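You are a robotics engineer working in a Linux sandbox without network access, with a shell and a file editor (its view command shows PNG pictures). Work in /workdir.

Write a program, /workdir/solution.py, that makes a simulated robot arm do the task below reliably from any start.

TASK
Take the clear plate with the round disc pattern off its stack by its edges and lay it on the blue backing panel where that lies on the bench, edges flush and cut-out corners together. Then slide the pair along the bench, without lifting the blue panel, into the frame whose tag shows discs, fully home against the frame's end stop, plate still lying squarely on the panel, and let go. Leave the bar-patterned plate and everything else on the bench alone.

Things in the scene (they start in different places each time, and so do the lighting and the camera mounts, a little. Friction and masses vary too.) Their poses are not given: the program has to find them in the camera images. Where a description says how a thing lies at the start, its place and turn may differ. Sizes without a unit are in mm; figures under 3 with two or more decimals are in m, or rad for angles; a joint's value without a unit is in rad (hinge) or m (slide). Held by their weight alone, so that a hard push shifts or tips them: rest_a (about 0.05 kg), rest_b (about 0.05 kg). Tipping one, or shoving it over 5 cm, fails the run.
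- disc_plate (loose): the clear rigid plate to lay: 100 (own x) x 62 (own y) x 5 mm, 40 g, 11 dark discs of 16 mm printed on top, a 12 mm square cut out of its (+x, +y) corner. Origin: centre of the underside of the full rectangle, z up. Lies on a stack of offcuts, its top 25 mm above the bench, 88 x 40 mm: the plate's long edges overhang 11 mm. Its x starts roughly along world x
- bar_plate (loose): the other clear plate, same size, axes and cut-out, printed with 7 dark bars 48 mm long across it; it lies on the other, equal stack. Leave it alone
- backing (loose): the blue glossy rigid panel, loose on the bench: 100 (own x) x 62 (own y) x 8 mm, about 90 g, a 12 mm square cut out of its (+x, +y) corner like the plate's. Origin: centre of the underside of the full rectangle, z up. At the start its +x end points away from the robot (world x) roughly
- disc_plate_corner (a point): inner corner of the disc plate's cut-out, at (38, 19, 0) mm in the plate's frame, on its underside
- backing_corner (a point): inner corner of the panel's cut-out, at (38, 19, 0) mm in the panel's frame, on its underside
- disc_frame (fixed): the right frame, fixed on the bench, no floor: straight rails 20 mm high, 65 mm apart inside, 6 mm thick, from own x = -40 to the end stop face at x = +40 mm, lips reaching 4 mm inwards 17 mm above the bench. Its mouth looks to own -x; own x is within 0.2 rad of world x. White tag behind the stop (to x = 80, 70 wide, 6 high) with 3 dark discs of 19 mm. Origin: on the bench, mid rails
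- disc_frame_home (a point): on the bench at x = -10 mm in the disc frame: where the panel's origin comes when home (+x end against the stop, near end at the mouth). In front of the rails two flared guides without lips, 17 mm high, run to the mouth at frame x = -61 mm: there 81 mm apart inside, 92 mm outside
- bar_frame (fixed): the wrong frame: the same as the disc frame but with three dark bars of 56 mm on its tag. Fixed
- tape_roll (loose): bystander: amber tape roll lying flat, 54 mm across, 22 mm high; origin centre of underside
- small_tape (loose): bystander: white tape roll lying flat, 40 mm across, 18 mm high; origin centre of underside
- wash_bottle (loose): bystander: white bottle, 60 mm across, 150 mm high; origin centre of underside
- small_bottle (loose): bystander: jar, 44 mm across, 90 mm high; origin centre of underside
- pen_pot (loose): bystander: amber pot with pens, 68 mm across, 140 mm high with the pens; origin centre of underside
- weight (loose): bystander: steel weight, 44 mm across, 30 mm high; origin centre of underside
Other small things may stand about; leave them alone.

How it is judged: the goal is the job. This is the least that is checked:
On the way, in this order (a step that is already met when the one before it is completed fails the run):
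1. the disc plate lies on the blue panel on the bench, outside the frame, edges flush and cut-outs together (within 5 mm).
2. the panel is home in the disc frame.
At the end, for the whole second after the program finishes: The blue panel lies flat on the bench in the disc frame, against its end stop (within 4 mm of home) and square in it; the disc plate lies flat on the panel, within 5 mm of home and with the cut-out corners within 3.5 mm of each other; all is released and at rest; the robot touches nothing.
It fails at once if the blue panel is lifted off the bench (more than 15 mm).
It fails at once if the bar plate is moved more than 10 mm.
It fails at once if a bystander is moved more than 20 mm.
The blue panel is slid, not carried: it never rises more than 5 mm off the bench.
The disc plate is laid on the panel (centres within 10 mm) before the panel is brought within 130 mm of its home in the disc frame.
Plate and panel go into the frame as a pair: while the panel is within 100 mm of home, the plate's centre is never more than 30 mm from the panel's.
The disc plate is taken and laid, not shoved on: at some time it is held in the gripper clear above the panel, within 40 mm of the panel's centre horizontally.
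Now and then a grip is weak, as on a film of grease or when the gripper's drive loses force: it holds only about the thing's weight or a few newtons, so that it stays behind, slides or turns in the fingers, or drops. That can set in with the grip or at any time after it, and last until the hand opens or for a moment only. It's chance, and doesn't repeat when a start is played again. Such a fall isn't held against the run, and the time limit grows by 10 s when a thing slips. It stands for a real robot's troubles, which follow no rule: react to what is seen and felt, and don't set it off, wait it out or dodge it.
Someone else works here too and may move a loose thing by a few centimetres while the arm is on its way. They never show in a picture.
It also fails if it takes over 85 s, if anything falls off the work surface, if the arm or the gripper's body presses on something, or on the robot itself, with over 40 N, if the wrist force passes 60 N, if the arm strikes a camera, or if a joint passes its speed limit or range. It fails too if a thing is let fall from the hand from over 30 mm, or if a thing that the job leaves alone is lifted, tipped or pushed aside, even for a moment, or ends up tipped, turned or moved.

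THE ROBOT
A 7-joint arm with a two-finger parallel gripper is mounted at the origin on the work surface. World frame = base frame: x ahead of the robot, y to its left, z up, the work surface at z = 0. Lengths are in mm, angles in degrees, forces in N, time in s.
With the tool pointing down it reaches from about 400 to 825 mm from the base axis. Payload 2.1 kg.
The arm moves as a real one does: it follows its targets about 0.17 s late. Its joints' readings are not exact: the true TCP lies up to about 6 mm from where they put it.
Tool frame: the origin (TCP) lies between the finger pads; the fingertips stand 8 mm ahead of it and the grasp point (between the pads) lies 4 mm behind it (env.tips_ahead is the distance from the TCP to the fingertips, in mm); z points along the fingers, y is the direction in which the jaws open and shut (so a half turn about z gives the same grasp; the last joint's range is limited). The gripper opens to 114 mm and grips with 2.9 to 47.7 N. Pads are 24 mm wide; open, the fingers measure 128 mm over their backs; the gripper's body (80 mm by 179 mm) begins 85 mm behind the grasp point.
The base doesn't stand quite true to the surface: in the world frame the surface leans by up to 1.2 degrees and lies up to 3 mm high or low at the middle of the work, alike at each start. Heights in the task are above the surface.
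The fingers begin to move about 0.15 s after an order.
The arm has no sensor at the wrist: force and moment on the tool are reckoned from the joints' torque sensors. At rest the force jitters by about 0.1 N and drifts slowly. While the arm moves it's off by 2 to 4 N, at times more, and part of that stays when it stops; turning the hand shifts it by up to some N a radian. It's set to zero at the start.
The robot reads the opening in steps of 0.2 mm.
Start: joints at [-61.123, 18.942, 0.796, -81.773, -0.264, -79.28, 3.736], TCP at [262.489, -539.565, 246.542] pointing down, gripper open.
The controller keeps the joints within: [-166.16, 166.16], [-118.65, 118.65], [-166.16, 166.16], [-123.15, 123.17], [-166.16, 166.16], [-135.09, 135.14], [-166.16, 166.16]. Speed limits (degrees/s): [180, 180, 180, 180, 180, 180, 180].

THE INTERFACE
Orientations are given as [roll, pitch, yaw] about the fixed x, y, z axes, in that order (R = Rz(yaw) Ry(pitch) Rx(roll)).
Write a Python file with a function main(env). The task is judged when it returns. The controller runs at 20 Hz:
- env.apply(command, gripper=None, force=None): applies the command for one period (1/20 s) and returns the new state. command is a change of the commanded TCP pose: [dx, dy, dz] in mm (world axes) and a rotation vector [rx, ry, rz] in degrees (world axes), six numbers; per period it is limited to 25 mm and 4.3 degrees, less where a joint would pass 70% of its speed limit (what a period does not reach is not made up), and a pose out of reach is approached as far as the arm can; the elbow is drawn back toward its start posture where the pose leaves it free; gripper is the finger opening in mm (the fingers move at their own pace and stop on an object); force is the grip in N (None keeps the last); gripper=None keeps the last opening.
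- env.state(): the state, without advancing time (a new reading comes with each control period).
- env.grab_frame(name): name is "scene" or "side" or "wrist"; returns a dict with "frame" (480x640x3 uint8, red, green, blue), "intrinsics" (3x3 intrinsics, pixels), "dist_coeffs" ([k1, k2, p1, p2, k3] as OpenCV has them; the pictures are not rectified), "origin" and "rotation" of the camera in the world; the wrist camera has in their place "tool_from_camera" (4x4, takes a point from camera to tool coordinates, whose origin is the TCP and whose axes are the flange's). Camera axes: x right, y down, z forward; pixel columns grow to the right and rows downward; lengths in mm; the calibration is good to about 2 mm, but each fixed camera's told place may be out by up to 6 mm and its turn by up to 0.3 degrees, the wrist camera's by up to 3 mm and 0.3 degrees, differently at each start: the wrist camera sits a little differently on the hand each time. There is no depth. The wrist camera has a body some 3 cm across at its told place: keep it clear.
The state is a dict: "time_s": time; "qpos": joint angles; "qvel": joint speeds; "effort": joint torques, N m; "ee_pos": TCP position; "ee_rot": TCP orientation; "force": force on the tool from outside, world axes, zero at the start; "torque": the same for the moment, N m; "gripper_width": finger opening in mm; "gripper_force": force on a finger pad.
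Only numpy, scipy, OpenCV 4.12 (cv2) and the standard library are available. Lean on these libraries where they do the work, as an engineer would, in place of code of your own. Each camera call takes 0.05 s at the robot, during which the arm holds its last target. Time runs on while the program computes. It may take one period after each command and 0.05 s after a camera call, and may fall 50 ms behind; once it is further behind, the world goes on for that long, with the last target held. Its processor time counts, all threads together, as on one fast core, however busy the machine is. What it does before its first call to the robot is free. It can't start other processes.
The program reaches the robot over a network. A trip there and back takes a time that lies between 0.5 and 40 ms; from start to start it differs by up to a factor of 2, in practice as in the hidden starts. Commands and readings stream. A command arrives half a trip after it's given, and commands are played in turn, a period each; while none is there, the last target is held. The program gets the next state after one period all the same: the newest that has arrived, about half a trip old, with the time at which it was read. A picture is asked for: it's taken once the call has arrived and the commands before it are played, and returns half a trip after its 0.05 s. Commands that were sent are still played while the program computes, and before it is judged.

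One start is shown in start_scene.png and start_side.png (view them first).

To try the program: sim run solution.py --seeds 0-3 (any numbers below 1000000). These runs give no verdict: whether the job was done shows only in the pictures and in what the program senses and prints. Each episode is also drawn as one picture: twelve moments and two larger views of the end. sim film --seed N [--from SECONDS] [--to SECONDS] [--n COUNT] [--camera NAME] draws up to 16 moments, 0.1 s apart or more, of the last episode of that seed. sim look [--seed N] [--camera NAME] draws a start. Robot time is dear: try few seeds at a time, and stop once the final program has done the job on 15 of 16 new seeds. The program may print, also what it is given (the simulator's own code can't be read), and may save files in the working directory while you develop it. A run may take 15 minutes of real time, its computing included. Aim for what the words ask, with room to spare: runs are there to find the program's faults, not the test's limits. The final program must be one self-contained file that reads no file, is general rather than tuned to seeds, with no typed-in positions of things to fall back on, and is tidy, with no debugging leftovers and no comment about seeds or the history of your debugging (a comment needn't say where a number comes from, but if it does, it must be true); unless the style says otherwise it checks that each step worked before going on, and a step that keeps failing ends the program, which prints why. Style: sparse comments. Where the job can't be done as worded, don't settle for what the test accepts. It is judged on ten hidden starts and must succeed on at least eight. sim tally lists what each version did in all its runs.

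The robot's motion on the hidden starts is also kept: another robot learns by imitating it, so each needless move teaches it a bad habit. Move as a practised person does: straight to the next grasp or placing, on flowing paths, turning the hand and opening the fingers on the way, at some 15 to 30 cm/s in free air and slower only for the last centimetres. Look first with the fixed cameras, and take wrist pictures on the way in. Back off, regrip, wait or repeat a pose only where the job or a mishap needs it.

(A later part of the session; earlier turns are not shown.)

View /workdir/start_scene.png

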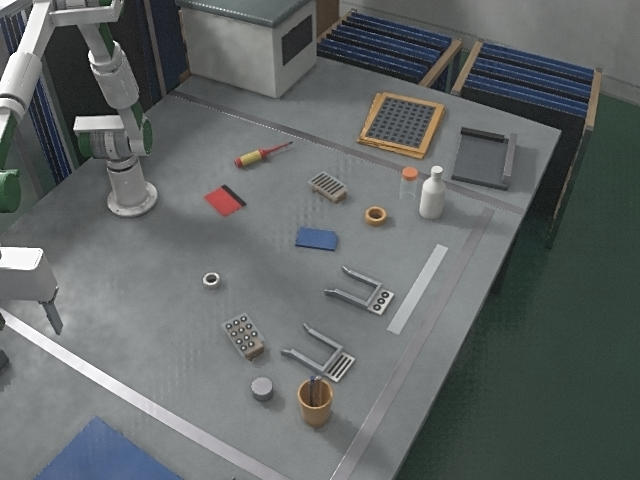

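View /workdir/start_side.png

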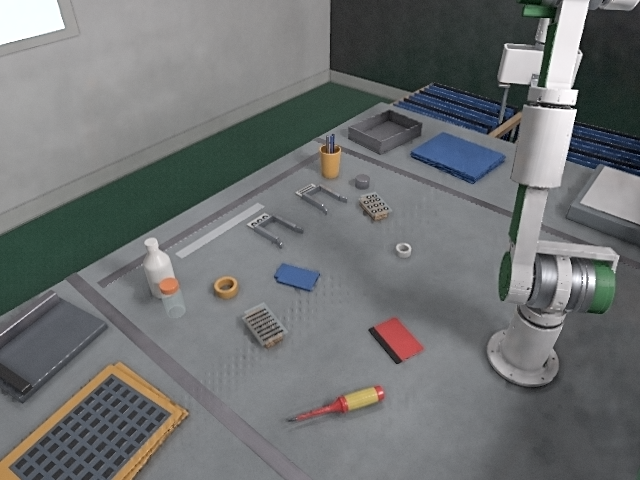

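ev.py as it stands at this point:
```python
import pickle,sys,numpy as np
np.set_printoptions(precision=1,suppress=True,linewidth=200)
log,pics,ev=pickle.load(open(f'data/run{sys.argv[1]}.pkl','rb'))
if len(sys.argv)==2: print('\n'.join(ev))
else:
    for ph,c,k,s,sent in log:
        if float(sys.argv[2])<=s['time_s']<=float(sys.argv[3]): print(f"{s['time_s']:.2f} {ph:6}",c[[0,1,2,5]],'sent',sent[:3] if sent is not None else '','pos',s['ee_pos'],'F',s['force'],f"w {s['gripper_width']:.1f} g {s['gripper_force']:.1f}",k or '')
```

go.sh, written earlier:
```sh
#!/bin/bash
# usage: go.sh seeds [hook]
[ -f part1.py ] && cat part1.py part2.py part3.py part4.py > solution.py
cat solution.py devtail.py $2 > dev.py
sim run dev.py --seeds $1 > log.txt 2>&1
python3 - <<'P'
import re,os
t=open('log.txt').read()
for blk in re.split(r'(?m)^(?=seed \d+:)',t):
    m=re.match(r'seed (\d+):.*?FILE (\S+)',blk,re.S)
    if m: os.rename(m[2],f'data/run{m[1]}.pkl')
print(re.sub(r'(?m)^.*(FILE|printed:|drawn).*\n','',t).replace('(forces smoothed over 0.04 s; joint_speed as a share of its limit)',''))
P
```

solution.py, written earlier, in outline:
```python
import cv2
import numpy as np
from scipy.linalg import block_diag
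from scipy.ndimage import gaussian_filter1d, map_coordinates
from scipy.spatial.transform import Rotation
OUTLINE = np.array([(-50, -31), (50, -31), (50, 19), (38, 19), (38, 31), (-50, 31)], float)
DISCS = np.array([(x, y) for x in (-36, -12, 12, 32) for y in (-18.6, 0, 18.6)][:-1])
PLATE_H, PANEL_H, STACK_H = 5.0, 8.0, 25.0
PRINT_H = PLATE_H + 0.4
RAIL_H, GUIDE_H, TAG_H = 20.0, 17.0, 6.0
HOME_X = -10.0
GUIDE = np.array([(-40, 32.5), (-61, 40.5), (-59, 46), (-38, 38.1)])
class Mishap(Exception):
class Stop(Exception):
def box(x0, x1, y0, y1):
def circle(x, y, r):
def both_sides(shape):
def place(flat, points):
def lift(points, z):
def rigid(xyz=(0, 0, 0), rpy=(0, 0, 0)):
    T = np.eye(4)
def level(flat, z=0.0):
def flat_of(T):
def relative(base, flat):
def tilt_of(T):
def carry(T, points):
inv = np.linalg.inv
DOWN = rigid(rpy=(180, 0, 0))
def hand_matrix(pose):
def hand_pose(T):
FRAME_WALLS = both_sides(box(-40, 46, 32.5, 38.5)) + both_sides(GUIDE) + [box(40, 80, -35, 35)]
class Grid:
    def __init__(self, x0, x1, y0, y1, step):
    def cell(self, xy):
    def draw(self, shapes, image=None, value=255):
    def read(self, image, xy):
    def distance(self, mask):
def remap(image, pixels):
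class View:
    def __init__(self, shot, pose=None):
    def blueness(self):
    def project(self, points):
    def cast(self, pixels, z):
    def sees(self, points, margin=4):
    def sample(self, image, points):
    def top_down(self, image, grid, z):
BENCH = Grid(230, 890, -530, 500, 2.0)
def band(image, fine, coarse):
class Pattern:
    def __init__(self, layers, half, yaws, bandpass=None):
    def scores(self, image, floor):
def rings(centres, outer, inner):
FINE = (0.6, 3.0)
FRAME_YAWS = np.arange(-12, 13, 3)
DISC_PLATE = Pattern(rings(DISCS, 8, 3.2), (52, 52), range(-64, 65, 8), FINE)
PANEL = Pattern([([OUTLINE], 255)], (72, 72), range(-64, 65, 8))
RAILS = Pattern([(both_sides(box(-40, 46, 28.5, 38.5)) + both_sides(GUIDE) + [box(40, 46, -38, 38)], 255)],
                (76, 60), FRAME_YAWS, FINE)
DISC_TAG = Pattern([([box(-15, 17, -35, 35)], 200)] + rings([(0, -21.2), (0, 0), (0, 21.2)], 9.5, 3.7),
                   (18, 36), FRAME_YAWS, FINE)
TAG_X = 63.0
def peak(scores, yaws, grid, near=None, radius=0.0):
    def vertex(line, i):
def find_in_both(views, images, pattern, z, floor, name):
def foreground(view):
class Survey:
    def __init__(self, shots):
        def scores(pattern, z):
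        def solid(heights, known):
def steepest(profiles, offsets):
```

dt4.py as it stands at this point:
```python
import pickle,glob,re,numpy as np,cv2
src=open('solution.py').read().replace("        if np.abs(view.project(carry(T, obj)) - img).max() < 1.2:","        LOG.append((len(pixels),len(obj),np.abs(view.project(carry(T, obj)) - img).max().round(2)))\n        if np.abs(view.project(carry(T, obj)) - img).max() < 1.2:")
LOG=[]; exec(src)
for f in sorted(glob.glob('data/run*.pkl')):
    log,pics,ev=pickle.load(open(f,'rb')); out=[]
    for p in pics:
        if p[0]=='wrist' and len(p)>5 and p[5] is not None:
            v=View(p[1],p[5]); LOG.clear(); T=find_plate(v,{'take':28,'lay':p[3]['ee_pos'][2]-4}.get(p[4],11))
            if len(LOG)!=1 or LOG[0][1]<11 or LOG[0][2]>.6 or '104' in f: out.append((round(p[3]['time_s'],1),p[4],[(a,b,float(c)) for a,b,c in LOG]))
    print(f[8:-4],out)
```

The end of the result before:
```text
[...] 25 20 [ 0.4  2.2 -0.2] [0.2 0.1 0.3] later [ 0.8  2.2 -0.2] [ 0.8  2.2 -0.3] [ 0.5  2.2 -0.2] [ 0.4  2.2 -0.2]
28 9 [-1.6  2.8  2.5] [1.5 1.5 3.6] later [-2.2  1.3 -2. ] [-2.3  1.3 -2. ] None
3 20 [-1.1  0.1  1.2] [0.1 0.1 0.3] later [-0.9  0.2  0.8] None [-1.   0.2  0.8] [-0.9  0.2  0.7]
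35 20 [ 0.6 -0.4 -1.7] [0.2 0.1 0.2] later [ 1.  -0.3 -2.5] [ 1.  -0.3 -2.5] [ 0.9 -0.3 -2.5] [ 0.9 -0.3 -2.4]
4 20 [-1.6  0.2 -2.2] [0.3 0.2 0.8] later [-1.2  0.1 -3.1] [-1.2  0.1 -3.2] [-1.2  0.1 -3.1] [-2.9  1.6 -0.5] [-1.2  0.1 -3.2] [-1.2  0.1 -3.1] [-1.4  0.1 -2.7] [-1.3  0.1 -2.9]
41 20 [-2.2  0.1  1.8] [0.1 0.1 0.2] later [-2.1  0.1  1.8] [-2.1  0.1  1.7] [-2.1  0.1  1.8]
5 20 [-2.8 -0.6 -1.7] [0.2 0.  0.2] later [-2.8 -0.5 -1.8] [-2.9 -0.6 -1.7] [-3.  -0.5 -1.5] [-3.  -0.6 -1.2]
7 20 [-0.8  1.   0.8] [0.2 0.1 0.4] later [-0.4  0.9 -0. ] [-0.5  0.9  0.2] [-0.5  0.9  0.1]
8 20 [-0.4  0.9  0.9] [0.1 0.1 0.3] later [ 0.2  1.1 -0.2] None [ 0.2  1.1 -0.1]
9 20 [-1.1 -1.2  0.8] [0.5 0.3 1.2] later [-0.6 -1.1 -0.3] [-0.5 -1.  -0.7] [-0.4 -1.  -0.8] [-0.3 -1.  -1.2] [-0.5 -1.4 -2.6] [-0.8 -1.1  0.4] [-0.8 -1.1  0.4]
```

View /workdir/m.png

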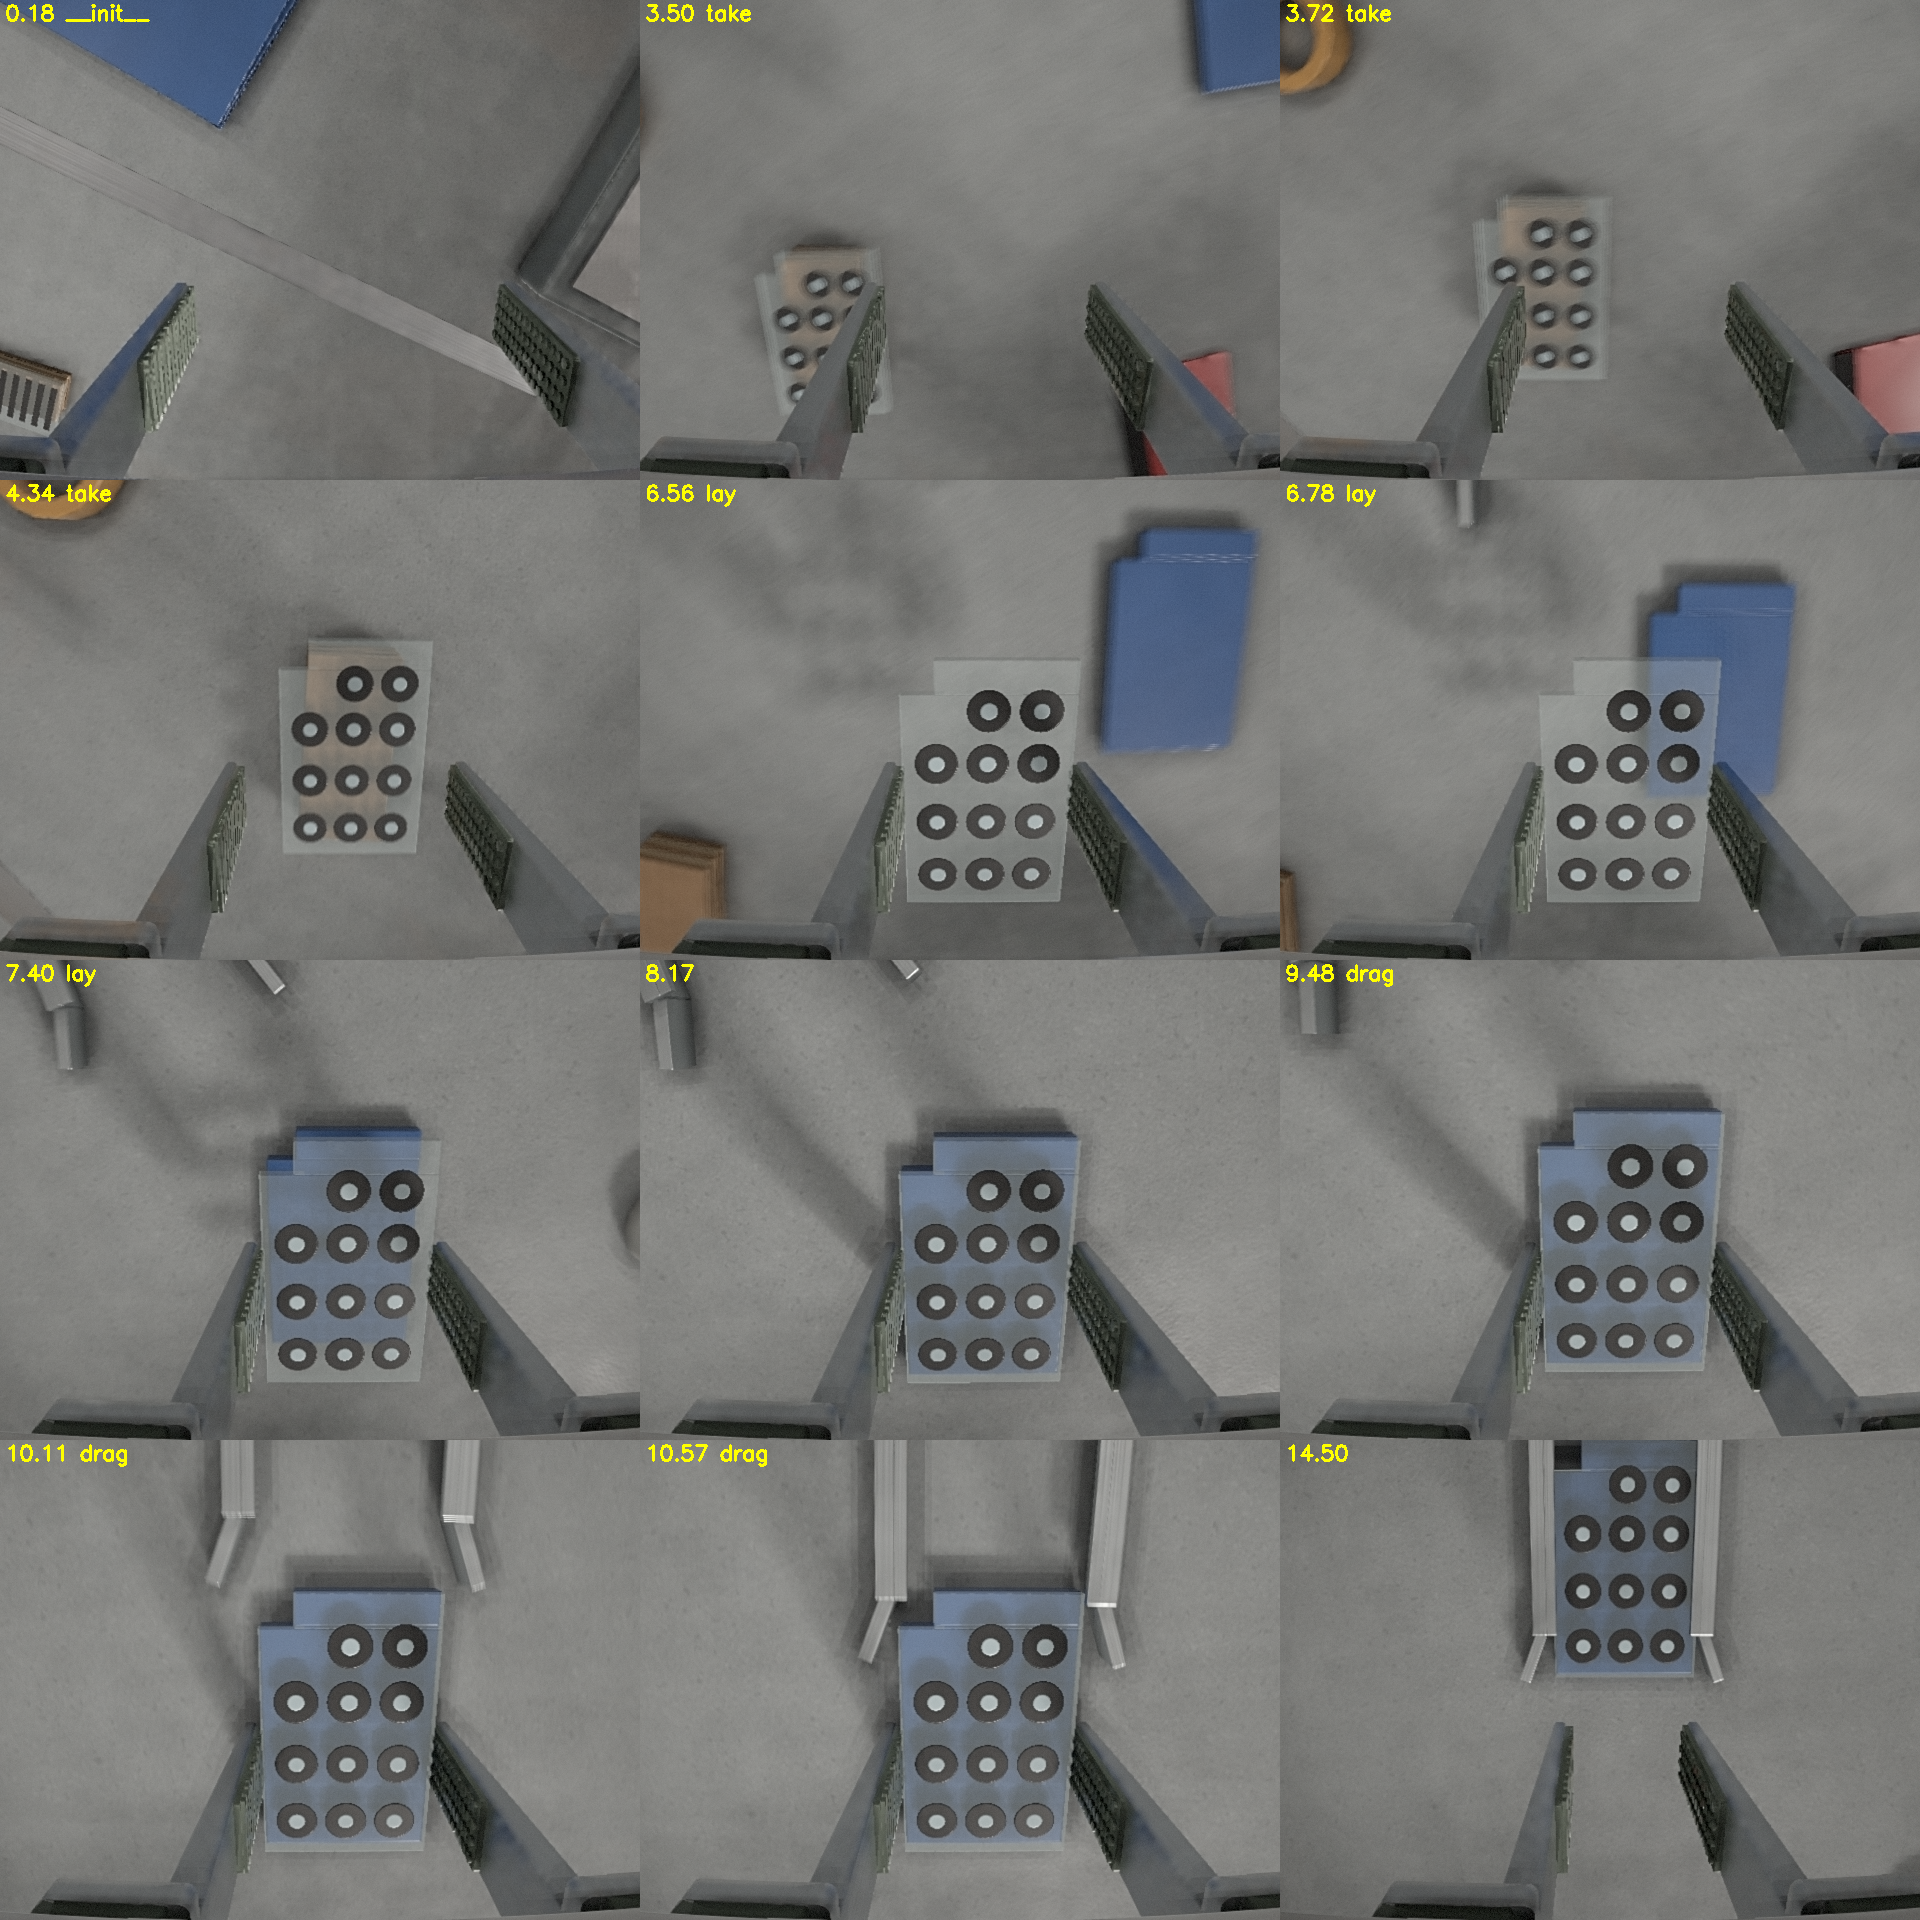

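```bash
cd /workdir && cat hook_touch.py; cat > dt8.py <<'E'
import pickle,glob,numpy as np,cv2
from solution import *
rows=[]
for n in (112,28,19,1,102,18):
    log,pics,ev=pickle.load(open(f'data/run{n}.pkl','rb'))
    W=[p for p in pics if p[0]=='wrist' and p[2]['gripper_width']>75]; T=[]
    for p in (W[0],W[2]):
        v=View(p[1],np.array(p[1]['tool_from_camera'])); 
        for side in (1,-1):
            c=v.project(np.array([0,side*p[2]['gripper_width']/2,6.])).round().astype(int)
            T.append(cv2.resize(p[1]['frame'][c[1]-42:c[1]+42,c[0]-30:c[0]+30,::-1],None,fx=4,fy=4,interpolation=cv2.INTER_CUBIC))
    rows.append(np.hstack(T))
cv2.imwrite('m.png',np.vstack([np.hstack(rows[i:i+2]) for i in (0,2,4)]))
E
python3 dt8.py
```

View /workdir/m.png

```text
def DEVHOOK(E,env):
    run=Job.run
    def r(j):
        run(j); a=j.arm; zb=j.plate[2,3]-8
        a.fingers(10); a.move((zb+13-a.goal[2])*UP-np.r_[10,0,0,0,0,0],0.8); a.finish(.3)
        E.phase='touch'; j.feel(-UP[:3],8,9,2.0)
        j.look(j.bench+8); 
        print('TOUCH',a.pose[:2],'true %.2f vision %.2f'%(a.pose[2]-8,j.plate[2,3]-8 if j.plate_seen is not None else 99),'earlier %.2f'%zb,'pitch',a.pose[4].round(1))
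        a.move(20*UP,.4); a.finish()
    Job.run=r
```

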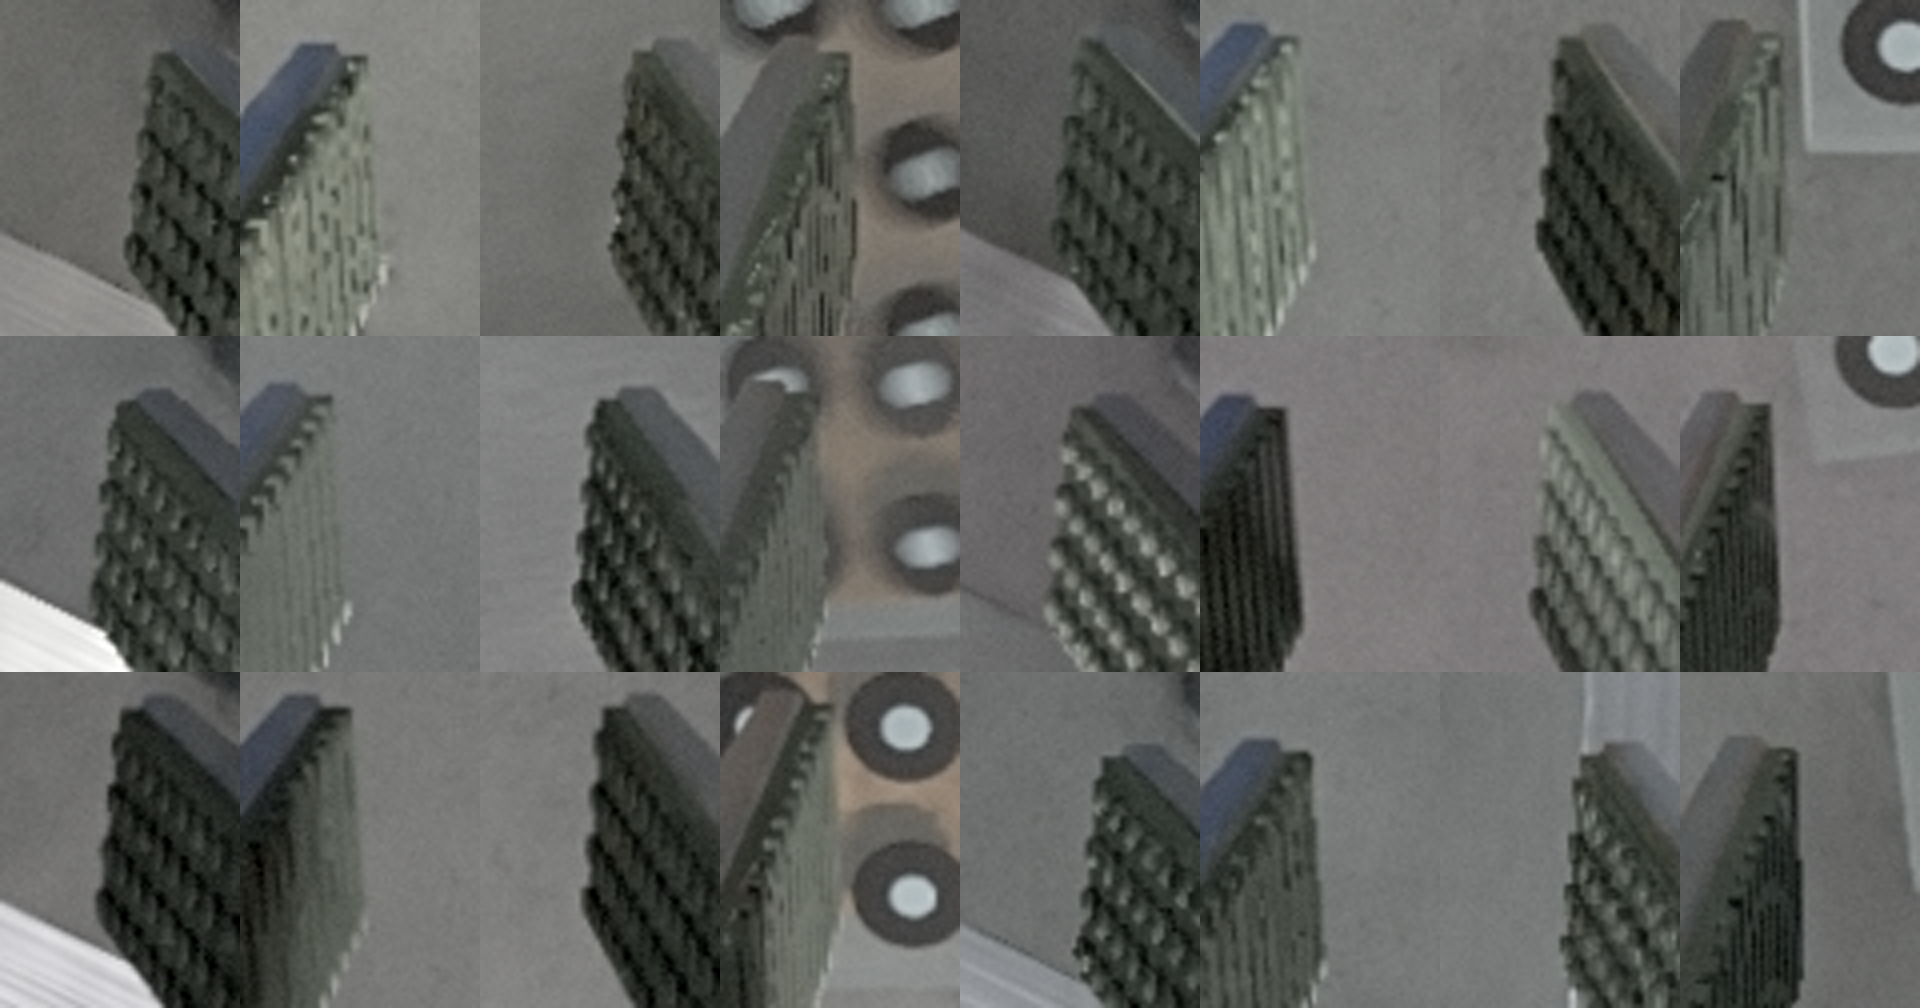

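```bash
cd /workdir && cat > dt9.py <<'E'
import pickle,glob,numpy as np,cv2,sys,time
from solution import *
np.set_printoptions(precision=1,suppress=True,linewidth=200)
def new(shot, opening, tips, KG=3.,SAT=.25,MIN=.15,MODE=0):
    view = View(shot, np.array(shot["tool_from_camera"], float))
    shift = np.zeros(3)
    tips -= PAD_SHORT
    for reach in (6.0, 2.4):
        span = np.arange(-reach, reach+.01, 0.2)
        rows, found = [], []
        for side in (-1, 1):
            def edge(line, normal):
                red, green, blue = np.log(view.sample(view.rgb, line[:, None] + span[:, None] * normal) + 10.0).transpose(2,0,1)
                tint = KG*(2 * green - red - blue)
                light = green - green[:, :4].mean(1, keepdims=True)
                tint = tint - tint[:, :4].mean(1, keepdims=True)
                if MODE==0: d=np.tanh((np.abs(light)+tint)/SAT)
                elif MODE==1: d=np.tanh((np.maximum(-light,0)+.5*np.maximum(light,0)+tint)/SAT)
                else: d=np.tanh(tint/SAT)
                return steepest(d.mean(0), span)
            y = side * (opening / 2 + PAD_INSET)
            tip = lift(np.c_[np.linspace(-6, 6, 25), np.full(25, y)], tips) + shift
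            across, strength = edge(tip, np.array([0, side, 0]))
            top = lift(np.c_[np.full(6, PAD_CORNER_X), y + side * (across + np.linspace(0.7, 2.2, 6))], tips) + shift
            along, strength2 = edge(top, np.array([-1, 0, 0]))
            if min(strength, strength2) < MIN:
                return None
            ray = (top[0] - view.pose[:3, 3]) / (tips - view.pose[2, 3])
            rows += [(0, 1, -ray[1]), (1, 0, -ray[0])]
            found += [side * across, -along]
        step = np.linalg.lstsq(np.array(rows), np.array(found), rcond=None)[0]
        misfit = np.abs(np.array(rows) @ step - found).max()
        shift += step
    return -shift if misfit < 0.7 and np.abs(shift).max() < 5.5 else None
D={}
for f in sorted(glob.glob('data/run*.pkl')):
    log,pics,ev=pickle.load(open(f,'rb'))
    D[f[8:-4]]=[(p[1],p[2]['gripper_width']) for p in pics if p[0]=='wrist' and p[2]['gripper_width']>75]
def ev(fn,show=False):
    dev=[];first=[];none=0;n1=0;M={}
    for k,P in D.items():
        R=[fn(s,w,8.0) for s,w in P]; none+=sum(r is None for r in R); n1+=R[0] is None
        L=[r[2] for r in R[1:] if r is not None]
        if L:
            m=np.median(L); M[k]=m; dev+=list(np.abs(np.array(L)-m))
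            if R[0] is not None: first.append(R[0][2]-m)
        if show: print(k,*[None if r is None else r[2].round(1) for r in R],R[0])
    return f"none {none} first-none {n1} later dev>0.7: {np.sum(np.array(dev)>.7)}/{len(dev)} first-later {np.mean(first):.2f}±{np.std(first):.2f} [{min(first):.1f},{max(first):.1f}] mean z {np.mean(list(M.values())):.2f}"
if __name__=='__main__':
    print('old',ev(mount_error))
    for MODE in (0,1,2):
        for KG in (1.5,3,5):
            for SAT in (.25,.5,1.):
                print(MODE,KG,SAT,ev(lambda *a:new(*a,KG=KG,SAT=SAT,MODE=MODE,MIN=.1)))
E
python3 dt9.py
```

```text
old none 18 first-none 2 later dev>0.7: 5/98 first-later 0.53±0.40 [-0.1,1.4] mean z -0.56
0 1.5 0.25 none 26 first-none 0 later dev>0.7: 4/88 first-later 0.95±0.29 [0.3,1.6] mean z -2.04
0 1.5 0.5 none 22 first-none 0 later dev>0.7: 5/92 first-later 0.69±0.36 [0.1,1.6] mean z -1.30
0 1.5 1.0 none 22 first-none 1 later dev>0.7: 8/93 first-later 0.54±0.35 [0.0,1.2] mean z -0.70
0 3 0.25 none 27 first-none 0 later dev>0.7: 3/87 first-later 1.02±0.24 [0.6,1.4] mean z -2.45
0 3 0.5 none 20 first-none 0 later dev>0.7: 5/94 first-later 0.72±0.30 [0.2,1.5] mean z -1.54
0 3 1.0 none 15 first-none 0 later dev>0.7: 5/99 first-later 0.51±0.30 [0.0,1.0] mean z -0.87
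0 5 0.25 none 38 first-none 0 later dev>0.7: 1/76 first-later 0.82±0.36 [0.2,1.7] mean z -2.89
0 5 0.5 none 15 first-none 0 later dev>0.7: 3/99 first-later 0.78±0.25 [0.3,1.4] mean z -1.89
0 5 1.0 none 12 first-none 0 later dev>0.7: 4/102 first-later 0.51±0.25 [0.1,1.0] mean z -1.08
1 1.5 0.25 none 24 first-none 0 later dev>0.7: 3/90 first-later 0.91±0.27 [0.3,1.3] mean z -2.02
1 1.5 0.5 none 16 first-none 0 later dev>0.7: 3/98 first-later 0.63±0.25 [0.1,1.0] mean z -1.30
1 1.5 1.0 none 19 first-none 2 later dev>0.7: 6/97 first-later 0.54±0.37 [0.0,1.3] mean z -0.74
1 3 0.25 none 21 first-none 0 later dev>0.7: 2/93 first-later 0.95±0.21 [0.6,1.3] mean z -2.43
1 3 0.5 none 12 first-none 0 later dev>0.7: 3/102 first-later 0.66±0.21 [0.2,1.0] mean z -1.56
1 3 1.0 none 8 first-none 0 later dev>0.7: 4/106 first-later 0.54±0.31 [0.1,1.1] mean z -0.87
1 5 0.25 none 28 first-none 0 later dev>0.7: 3/86 first-later 0.92±0.32 [0.3,1.8] mean z -2.92
1 5 0.5 none 11 first-none 0 later dev>0.7: 2/103 first-later 0.73±0.22 [0.3,1.2] mean z -1.93
1 5 1.0 none 7 first-none 0 later dev>0.7: 5/107 first-later 0.48±0.21 [0.1,1.0] mean z -1.04
2 1.5 0.25 none 2 first-none 0 later dev>0.7: 10/112 first-later 0.17±0.42 [-0.8,0.9] mean z -0.36
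2 1.5 0.5 none 6 first-none 0 later dev>0.7: 10/108 first-later 0.27±0.33 [-0.3,1.0] mean z -0.03
2 1.5 1.0 none 85 first-none 13 later dev>0.7: 0/42 first-later 0.19±0.29 [-0.3,0.6] mean z -0.11
2 3 0.25 none 2 first-none 0 later dev>0.7: 14/112 first-later 0.20±0.44 [-0.9,1.1] mean z -1.20
2 3 0.5 none 2 first-none 0 later dev>0.7: 10/112 first-later 0.17±0.42 [-0.8,0.9] mean z -0.36
2 3 1.0 none 6 first-none 0 later dev>0.7: 10/108 first-later 0.27±0.33 [-0.3,1.0] mean z -0.03
2 5 0.25 none 4 first-none 0 later dev>0.7: 14/110 first-later 0.38±0.55 [-0.5,1.9] mean z -2.18
2 5 0.5 none 1 first-none 0 later dev>0.7: 9/113 first-later 0.18±0.40 [-0.9,1.1] mean z -0.93
2 5 1.0 none 3 first-none 0 later dev>0.7: 9/111 first-later 0.22±0.35 [-0.5,0.9] mean z -0.23
```

```bash
cd /workdir && cat > dt10.py <<'E'
import dt9; from dt9 import *
rng=np.random.default_rng(0)
def noisy(sh,s=2.5):
    sh=dict(sh); im=sh['frame'].astype(np.float32); sh['frame']=np.clip(im*rng.uniform(.93,1.07)+rng.normal(0,s,im.shape),0,255).astype(np.uint8); return sh
dt9.PAD_INSET=0.05
fn=lambda *a:new(*a,KG=5,SAT=1.,MODE=1,MIN=.1)
print(ev(fn)); df=[]
for k,P in D.items():
    o=mount_error(*P[0],8.); R=[fn(noisy(P[0][0]),P[0][1],8.) for _ in range(20)]; ok=np.array([r for r in R if r is not None]); n=fn(*P[0],8.)
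    print(k,'old',o,'new',n,len(ok),np.ptp(ok,axis=0),'later z',np.array([np.nan if r is None else r[2] for r in [fn(*p,8.) for p in P[1:]]]))
    if o is not None: df.append(n-o)
print(np.median(df,0).round(2).tolist(),np.std(df,0).round(2).tolist())
E
python3 dt10.py
```

```text
none 7 first-none 0 later dev>0.7: 3/107 first-later 0.09±0.22 [-0.3,0.6] mean z 0.12
0 old [ 0.9 -0.5  0.2] new [ 0.7 -0.5  0.7] 20 [0.4 0.2 0.4] later z [2.8 0.5 0.7 0.6]
1 old [0.1 2.2 0.7] new [0.2 2.5 0.1] 20 [0.4 0.3 0.7] later z [ 0.4  0.2 -0.8 -1. ]
10 old [ 0.8  2.3 -1.8] new [ 0.6  2.4 -1.4] 20 [0.5 0.4 1.2] later z [-1.6 -1.7 -1.6 -1.6  nan -1.6 -1.8]
102 old [-2.   0.5 -2.9] new [-2.3  0.6 -2.5] 20 [0.3 0.3 0.5] later z [-2.6 -2.2 -2.7 -2.5 -1.9 -2.4 -2.4 -2.4 -2.5 -2.4 -2.1 -2.5]
104 old [0.5 0.9 0.3] new [0.3 1.  0.7] 20 [0.8 0.5 1.3] later z [0.7 0.6 0.9]
11 old [ 1.4 -1.  -1. ] new [ 1.3 -0.9 -0.7] 20 [0.5 0.3 0.8] later z [-1.1  nan -1.2 -1.1 -1. ]
112 old None new [-1.7 -1.3  0.8] 20 [0.5 0.5 1. ] later z [0.3 0.4 0.3 1.5]
12 old [-1.7  0.6  1.6] new [-2.   0.7  1.9] 20 [0.3 0.1 0.5] later z [1.8 1.9 1.9 nan nan 1.7 2.  1.9]
13 old [-0.9 -1.5  1.1] new [-1.1 -1.4  1.4] 20 [0.6 0.2 0.9] later z [1.7 1.7 1.7 1.8]
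14 old [ 0.4 -0.5  0.1] new [ 0.1 -0.4  0.7] 20 [0.4 0.3 0.8] later z [0.6 1.  0.7 1.2 0.7]
15 old [-1.   3.   1.5] new [-1.2  3.1  2. ] 20 [0.7 0.1 0.5] later z [1.9 2.  1.9 2.  2. ]
18 old [ 0.6 -0.4  2.1] new [ 0.7 -0.2  2. ] 20 [0.5 0.4 1.2] later z [1.9 1.8 1.9 2.4 1.8]
19 old [-0.4  1.9 -0.5] new [-0.5  1.9 -0.1] 20 [0.9 0.7 1.9] later z [-0.1  0.3 -0.2 -0.3]
2 old [ 1.1 -0.6 -0.2] new [ 1.1 -0.3 -0.4] 20 [0.7 0.4 1.5] later z [-0.5 -0.3 -0.3]
25 old [ 0.4  2.2 -0.1] new [0.2 2.3 0.2] 20 [0.3 0.2 0.5] later z [0.5 0.4 0.3 0.4]
28 old None new [-2.6  1.6 -1.2] 17 [5.3 0.6 2.5] later z [-1.3 -1.2  nan]
3 old [-1.1  0.1  1.1] new [-1.2  0.3  1.1] 20 [0.4 0.2 0.5] later z [1.3 nan 1.3 1.1]
35 old [ 0.6 -0.4 -1.7] new [ 0.4 -0.2 -1.3] 20 [0.8 0.4 1.4] later z [-1.8 -1.7 -2.  -2.6]
4 old [-1.6  0.2 -2.2] new [-1.7  0.4 -2.2] 20 [0.7 0.5 1.9] later z [-2.2 -2.2 -2.1 -1.7 -2.1 -2.2 -2.1]
41 old [-2.2  0.1  1.8] new [-2.4  0.2  2.1] 20 [0.4 0.1 0.6] later z [2.3 2.  2.1]
5 old [-2.8 -0.6 -1.7] new [-3.1 -0.6 -1.2] 20 [0.4 0.1 0.5] later z [-1.1 -1.5 -1.3 -2. ]
7 old [-0.8  1.   0.8] new [-0.9  1.   0.8] 20 [0.4 0.3 0.9] later z [0.6 0.7 0.6]
8 old [-0.4  0.9  0.8] new [-0.4  1.2  0.6] 20 [0.6 0.4 1.6] later z [0.6 nan 0.6]
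9 old [-1.1 -1.2  0.9] new [-1.  -1.   0.8] 20 [0.9 0.4 1.4] later z [0.9 0.2 0.3 0.3 0.9 0.9]
[-0.18, 0.1, 0.34] [0.12, 0.09, 0.3]
```

```bash
cd /workdir && cat > dt11.py <<'E'
from dt9 import *
rng=np.random.default_rng(0)
def noisy(sh,s):
    sh=dict(sh); im=sh['frame'].astype(np.float32); sh['frame']=np.clip(im*rng.uniform(.93,1.07)+rng.normal(0,s,im.shape[:2])[...,None]+rng.normal(0,.7,im.shape),0,255).astype(np.uint8); return sh
for s,w in D['112']:
    R=[mount_error(noisy(s,3),w,8.) for _ in range(60)]; z=np.sort([r[2] for r in R if r is not None]); print(w,len(z),z[:2],z[-4:])
t=time.process_time(); [new(*D['112'][0],8.) for _ in range(20)]; print((time.process_time()-t)/20)
E
python3 dt11.py
cat > hook_low.py <<'E'
def DEVHOOK(E,env):
    init=Job.__init__
    def i(j,e):
        init(j,e); j.mount=rigid((-1.7,-1.5,1.0))
    Job.__init__=i
E
cp data/run112.pkl data/keep112.pk; ./go.sh 112 hook_low.py; python3 ev.py 112 | tail -22; python3 ev.py 112 10.8 14
```

```text
113.62799999999999 7 [0.9 0.9] [0.9 0.9 1.  1. ]
76.092 15 [-0.5 -0.5] [4.  4.  4.  4.1]
76.092 60 [-0.6 -0.5] [-0.4 -0.4 -0.4 -0.4]
76.092 60 [-0.6 -0.6] [-0.4 -0.4 -0.3 -0.2]
76.092 60 [0.9 0.9] [1. 1. 1. 1.]
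0.004551487999999981
seed 112: ran (25.06 s, 0.61 s of it while the program computed)
  peaks : {'wrist_N': 18.94, 'joint_speed': 0.25}
    9.3 s: the pair slipped in the fingers
    11.5 s: the fingers lost their hold
    done: the pair is home in the disc frame
    END t=23.5 panel [-9.  -0.2  0.7] plate [-9.5 -0.7 -0.3] offs [array([-2.5,  4.1, -0. ]), array([-5.5,  4.2, -0. ])] mount [-1.7 -1.5  1. ]
    tall room 196.0 feel ['sp (4, 0) ', 'sp (4, 0) ', ' (0, -12) ']
1 run

16.86   look True [534.  -21.3   8.9  -0.1   0.9  -7.7] hand [522.4 -20.   19.   -0.1   0.5  -7.8]
16.86   see_panel True [525.8 -20.   -8.9] z -3.7 misfit 8.8 inframe [-82.2  -1.2  -0.9]
17.18   look True [524.5 -19.2  13.5   0.2   6.   -8.6] hand [513.4 -17.8  25.   -0.    0.4  -8.7]
17.18   see_panel True [526.2 -19.9  -9.1] z -3.1 misfit 12.6 inframe [-81.8  -1.   -1.1]
17.43 == feel
18.09   look True [527.8 -20.1   6.2   0.2  -1.3  -9.3] hand [515.5 -18.4  16.    0.   -5.9  -9.4]
18.09   see_panel True [526.7 -20.   -9. ] z -3.4 misfit 1.6 inframe [-81.3  -1.   -1.1]
18.09   see_frame True [607.6 -30.5  -7.7] prior [606.5 -29.3  -6.1]
18.09 == slide
18.09 == pinch
18.69 == grip
18.99 == drag
19.51   look True [524.5 -18.8   5.    0.2   0.2  -7.9] hand [514.3 -17.7   9.9   0.   -0.1  -8.3]
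19.51   see_frame True [607.3 -30.5  -7.3] prior [606.5 -29.3  -6.1]
19.92   look True [536.  -21.2   5.    0.2   0.3  -8. ] hand [525.8 -20.1  10.    0.   -0.1  -8.4]
19.92   see_panel True [534.4 -21.1  -8. ] z -4.3 misfit 1.6 inframe [-73.5   0.1  -0.8]
19.92   see_frame True [607.3 -30.5  -7.3] prior [606.5 -29.3  -6.1]
19.92 == push
22.12 == feel
23.53   look True [597.5 -30.    6.4   0.4  -0.1  -7.8] hand [530.6 -20.5  59.5   0.   -0.2  -7.4]
23.53   see_panel True [598.1 -29.6  -6.8] z -2.7 misfit 1.1 inframe [-9.3 -0.3  0.5]
23.53   see_frame True [607.  -30.6  -7.5] prior [606.5 -29.3  -6.1]
10.80 grip   [ 0.  0.  0. -0.] sent [443.7 -34.4  14.6] pos [445.7 -35.2  16.9] F [-0.8  0.6  0.6] w 76.1 g 0.0 {'gripper': 48.0, 'force': 20.0}
10.85 grip   [ 0.  0.  0. -0.] sent [443.7 -34.4  14.6] pos [445.4 -35.3  16.2] F [-0.7  0.8  0.9] w 76.1 g 0.0 
10.90 grip   [ 0.  0.  0. -0.] sent [443.7 -34.4  14.6] pos [445.  -35.2  15.7] F [0.  0.9 0.5] w 76.1 g 0.0 
10.95 grip   [ 0.  0.  0. -0.] sent [443.7 -34.4  14.6] pos [444.8 -35.2  15.4] F [-0.   1.   0.6] w 73.8 g 0.0 
11.00 grip   [ 0.  0.  0. -0.] sent [443.7 -34.4  14.6] pos [444.5 -35.2  15.2] F [0.  1.  0.7] w 68.5 g 0.0 
11.05 grip   [ 0.  0.  0. -0.] sent [443.7 -34.4  14.6] pos [444.3 -35.1  15. ] F [-0.   0.8  0.7] w 62.4 g 0.0 
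11.10 grip   [ 0.  0.  0. -0.] sent [443.7 -34.4  14.6] pos [444.3 -35.1  15. ] F [-0.   0.6  1.7] w 61.4 g 20.0 
11.15 lay    [ 0.   0.   0.2 -0. ] sent [443.7 -34.4  14.6] pos [444.3 -35.   15. ] F [0.3 0.7 1.9] w 61.4 g 20.0 
11.20 lay    [ 0.  0.  1. -0.] sent [443.7 -34.4  14.8] pos [444.3 -34.8  15. ] F [0.7 0.8 2. ] w 61.4 g 20.0 
11.25 lay    [ 0.   0.   2.1 -0. ] sent [443.7 -34.4  15.8] pos [444.3 -34.5  15. ] F [0.5 0.7 2. ] w 61.4 g 20.0 
11.30 lay    [ 0.   0.   2.8 -0. ] sent [443.7 -34.4  17.8] pos [444.2 -34.2  15. ] F [1.5 1.1 0.6] w 61.8 g 4.7 
11.35 lay    [-0.   0.   2.7 -0. ] sent [443.7 -34.4  20.7] pos [443.1 -33.7  15.1] F [0.1 0.8 0.2] w 62.0 g 1.9 
11.40 lay    [-0.1  0.   1.8 -0.1] sent [443.7 -34.4  23.3] pos [442.1 -33.6  16.1] F [0.  0.5 0.1] w 62.0 g 1.7 
11.45 lay    [-0.4  0.1  0.7 -0.4] sent [443.6 -34.4  25.1] pos [441.  -33.6  17.7] F [-0.2  0.3 -0.4] w 61.4 g 1.5 
11.50 lay    [-0.8  0.2  0.1 -0.7] sent [443.2 -34.3  25.8] pos [440.8 -33.7  19.7] F [-0.2 -0.  -0.2] w 53.4 g 0.0 
11.55 search [ 0.  0.  0. -0.] sent [442.4 -34.   25.9] pos [441.  -33.9  21.5] F [0.2 0.1 0.2] w 50.0 g 0.0 {'gripper': 76.0, 'force': None}
11.60 search [ 0.  0.  0. -0.] sent [442.4 -34.   25.9] pos [441.1 -34.   22.9] F [-0.1  0.5 -0.7] w 48.8 g 0.0 
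11.65 search [ 0.  0.  0. -0.] sent [442.4 -34.   25.9] pos [441.2 -34.   23.8] F [-0.5  1.  -0.8] w 48.1 g 0.0 
11.70 search [ 0.  0.  0. -0.] sent [442.4 -34.   25.9] pos [441.4 -34.   24.4] F [-0.9  0.8 -0.5] w 50.4 g 0.0 
11.75 search [ 0.  0.  0. -0.] sent [442.4 -34.   25.9] pos [441.5 -34.   24.9] F [-0.4  0.6 -0.4] w 55.5 g 0.0 
11.80 search [ 0.  0.  0. -0.] sent [442.4 -34.   25.9] pos [441.7 -34.   25.2] F [-0.3  0.  -0.2] w 61.8 g 0.0 
11.85 search [ 0.  0.  0. -0.] sent [442.4 -34.   25.9] pos [441.8 -33.9  25.4] F [-0. -0.  0.] w 68.3 g 0.0 
11.97 pinch  [-0.  0. -0. -0.] sent [442.4 -34.   25.9] pos [442.1 -34.   25.7] F [ 0.1  0.1 -0. ] w 75.3 g 0.0 
12.02 pinch  [-0.1  0.1 -0.2 -0. ] sent [442.3 -34.   25.9] pos [442.1 -34.   25.7] F [-0.   0.2 -0.2] w 75.7 g 0.0 
12.07 pinch  [-0.3  0.1 -0.6 -0. ] sent [442.2 -34.   25.6] pos [442.1 -34.   25.7] F [ 0.3  0.1 -0.2] w 75.9 g 0.0 
12.12 pinch  [-0.6  0.3 -1.  -0.1] sent [441.9 -33.8  25. ] pos [442.1 -34.   25.8] F [ 0.2  0.3 -0.2] w 75.9 g 0.0 
12.17 pinch  [-0.8  0.4 -1.5 -0.1] sent [441.3 -33.5  24. ] pos [442.7 -33.9  25.8] F [-0.5  0.9 -0.1] w 75.9 g 0.0 
12.22 pinch  [-1.1  0.5 -1.9 -0.1] sent [440.5 -33.2  22.5] pos [443.9 -33.8  25.7] F [0.3 0.4 0.7] w 76.1 g 0.0 
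12.27 pinch  [-1.2  0.6 -2.2 -0.2] sent [439.4 -32.7  20.5] pos [443.7 -33.4  24.9] F [ 0.3 -0.6  0.4] w 76.1 g 0.0 
12.32 pinch  [-1.3  0.6 -2.3 -0.2] sent [438.2 -32.1  18.3] pos [442.6 -33.   23.3] F [-0.1  0.2 -0.2] w 76.1 g 0.0 
12.37 pinch  [-1.2  0.6 -2.2 -0.2] sent [436.9 -31.5  16. ] pos [441.2 -32.5  21.4] F [-0.2  0.2 -0.2] w 76.1 g 0.0 
12.42 pinch  [-1.1  0.5 -2.  -0.1] sent [435.6 -31.   13.8] pos [439.6 -32.   19.2] F [-0.1  0.6  0.7] w 76.1 g 0.0 
12.47 pinch  [-0.9  0.4 -1.5 -0.1] sent [434.6 -30.5  11.8] pos [438.1 -31.5  17. ] F [-0.7 -0.1  0.8] w 76.1 g 0.0 
12.52 pinch  [-0.6  0.3 -1.1 -0.1] sent [433.7 -30.1  10.3] pos [436.7 -31.   14.9] F [ 0.1 -0.3  1.2] w 76.1 g 0.0 
12.57 pinch  [-0.3  0.2 -0.6 -0. ] sent [433.1 -29.8   9.2] pos [435.5 -30.5  13. ] F [0.2 0.1 1.4] w 76.1 g 0.0 
12.62 pinch  [-0.1  0.1 -0.2 -0. ] sent [432.8 -29.7   8.6] pos [434.5 -30.2  11.4] F [0.9 0.2 1.5] w 76.1 g 0.0 
12.67 pinch  [-0.  0. -0. -0.] sent [432.7 -29.6   8.4] pos [433.8 -29.9  10.3] F [ 0.6 -0.5  1. ] w 76.1 g 0.0 
12.72 pinch  [-0.  0. -0. -0.] sent [432.6 -29.6   8.3] pos [433.3 -29.7   9.5] F [ 0.4 -0.3  0.8] w 76.1 g 0.0 
12.77 grip   [0. 0. 0. 0.] sent [432.6 -29.6   8.3] pos [433.1 -29.6   9. ] F [ 0.8 -0.5  1. ] w 76.1 g 0.0 {'gripper': 48.0, 'force': 12.0}
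12.82 grip   [0. 0. 0. 0.] sent [432.6 -29.6   8.3] pos [432.9 -29.6   8.8] F [ 0.6 -0.2  0.6] w 76.1 g 0.0 
12.87 grip   [0. 0. 0. 0.] sent [432.6 -29.6   8.3] pos [432.9 -29.6   8.6] F [ 0.7 -0.1  0.6] w 76.1 g 0.0 
12.92 grip   [0. 0. 0. 0.] sent [432.6 -29.6   8.3] pos [432.8 -29.6   8.5] F [ 0.6 -0.3  0.5] w 73.8 g 0.0 
12.97 grip   [0. 0. 0. 0.] sent [432.6 -29.6   8.3] pos [432.8 -29.6   8.5] F [ 0.2 -0.4  0.6] w 68.5 g 0.0 
13.02 grip   [0. 0. 0. 0.] sent [432.6 -29.6   8.3] pos [432.7 -29.7   8.4] F [ 0.6 -0.2  1. ] w 62.4 g 3.6 
13.07 grip   [0. 0. 0. 0.] sent [432.6 -29.6   8.3] pos [432.7 -29.7   8.4] F [ 0.7 -0.3  1.1] w 62.2 g 11.9 
13.12 drag   [0.6 0.2 0.  0.2] sent [432.6 -29.6   8.3] pos [432.7 -29.7   8.4] F [ 0.6 -0.4  1. ] w 62.2 g 11.9 
13.17 drag   [ 0.9  0.3 -0.   0.4] sent [433.2 -29.4   8.3] pos [432.7 -29.7   8.4] F [ 0.7 -0.3  1. ] w 62.2 g 11.9 
13.22 drag   [ 1.8  0.6 -0.   0.7] sent [434.1 -29.1   8.3] pos [432.7 -29.7   8.4] F [ 0.8 -0.6  1. ] w 62.2 g 11.9 
13.27 drag   [ 2.6  0.9 -0.   1. ] sent [436.  -28.5   8.2] pos [432.7 -29.7   8.4] F [ 0.6 -0.3  0.9] w 62.2 g 11.9 
13.32 drag   [ 3.3  1.1 -0.   1.3] sent [438.6 -27.6   8.2] pos [432.9 -29.7   8.4] F [ 0.6 -0.2 -0. ] w 62.2 g 11.9 
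13.37 drag   [ 4.1  1.3 -0.1  1.6] sent [441.9 -26.5   8.2] pos [433.6 -28.9   8.5] F [ 0.6 -0.1 -0.4] w 62.2 g 11.9 
13.47 drag   [10.7  3.5 -0.1  4. ] sent [446.  -25.2   8.1] pos [439.4 -26.5   8.6] F [-0.8  0.3 -0.4] w 62.2 g 11.9 
13.53 drag   [ 7.   2.2 -0.1  2.5] sent [456.7 -21.7   8. ] pos [443.3 -25.5   8.6] F [-0.9 -0.4 -0.8] w 62.2 g 11.9 
13.57 drag   [ 5.7  1.6 -0.1  1.9] sent [463.7 -19.5   7.9] pos [447.1 -24.    8.6] F [-2.8 -0.2  1.7] w 62.2 g 11.9 
13.62 drag   [ 5.1  1.1 -0.   1.4] sent [469.4 -17.9   7.9] pos [453.4 -22.3   8.6] F [-2.  -1.3  0.9] w 62.2 g 11.9 
13.68 drag   [ 4.4  0.6 -0.   0.9] sent [474.4 -16.8   7.8] pos [459.6 -20.4   8.6] F [-1.  -0.4  1.9] w 62.2 g 11.9 
13.79 drag   [ 8.6 -0.3 -0.   0.5] sent [478.8 -16.2   7.8] pos [471.2 -17.4   8.7] F [-1.4  0.7  2.1] w 62.2 g 11.9 
13.84 drag   [ 3.3 -0.4 -0.   0. ] sent [487.4 -16.5   7.8] pos [474.4 -16.8   8.7] F [-2.7 -0.3  5.3] w 62.2 g 11.9 
13.89 drag   [ 3.  -0.3  0.1  0. ] sent [490.7 -16.8   7.8] pos [479.4 -16.4   8.7] F [-2.6 -0.2  4.4] w 62.2 g 11.9 
13.94 drag   [ 2.4 -0.3  0.   0. ] sent [493.7 -17.2   7.8] pos [484.2 -16.4   8.7] F [-1.9 -0.5  4.9] w 62.2 g 11.9 
13.99 drag   [ 2.2 -0.1  0.1 -0.5] sent [496.1 -17.4   7.9] pos [488.2 -16.6   8.8] F [-2.3  0.1  5.8] w 62.2 g 11.9
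```

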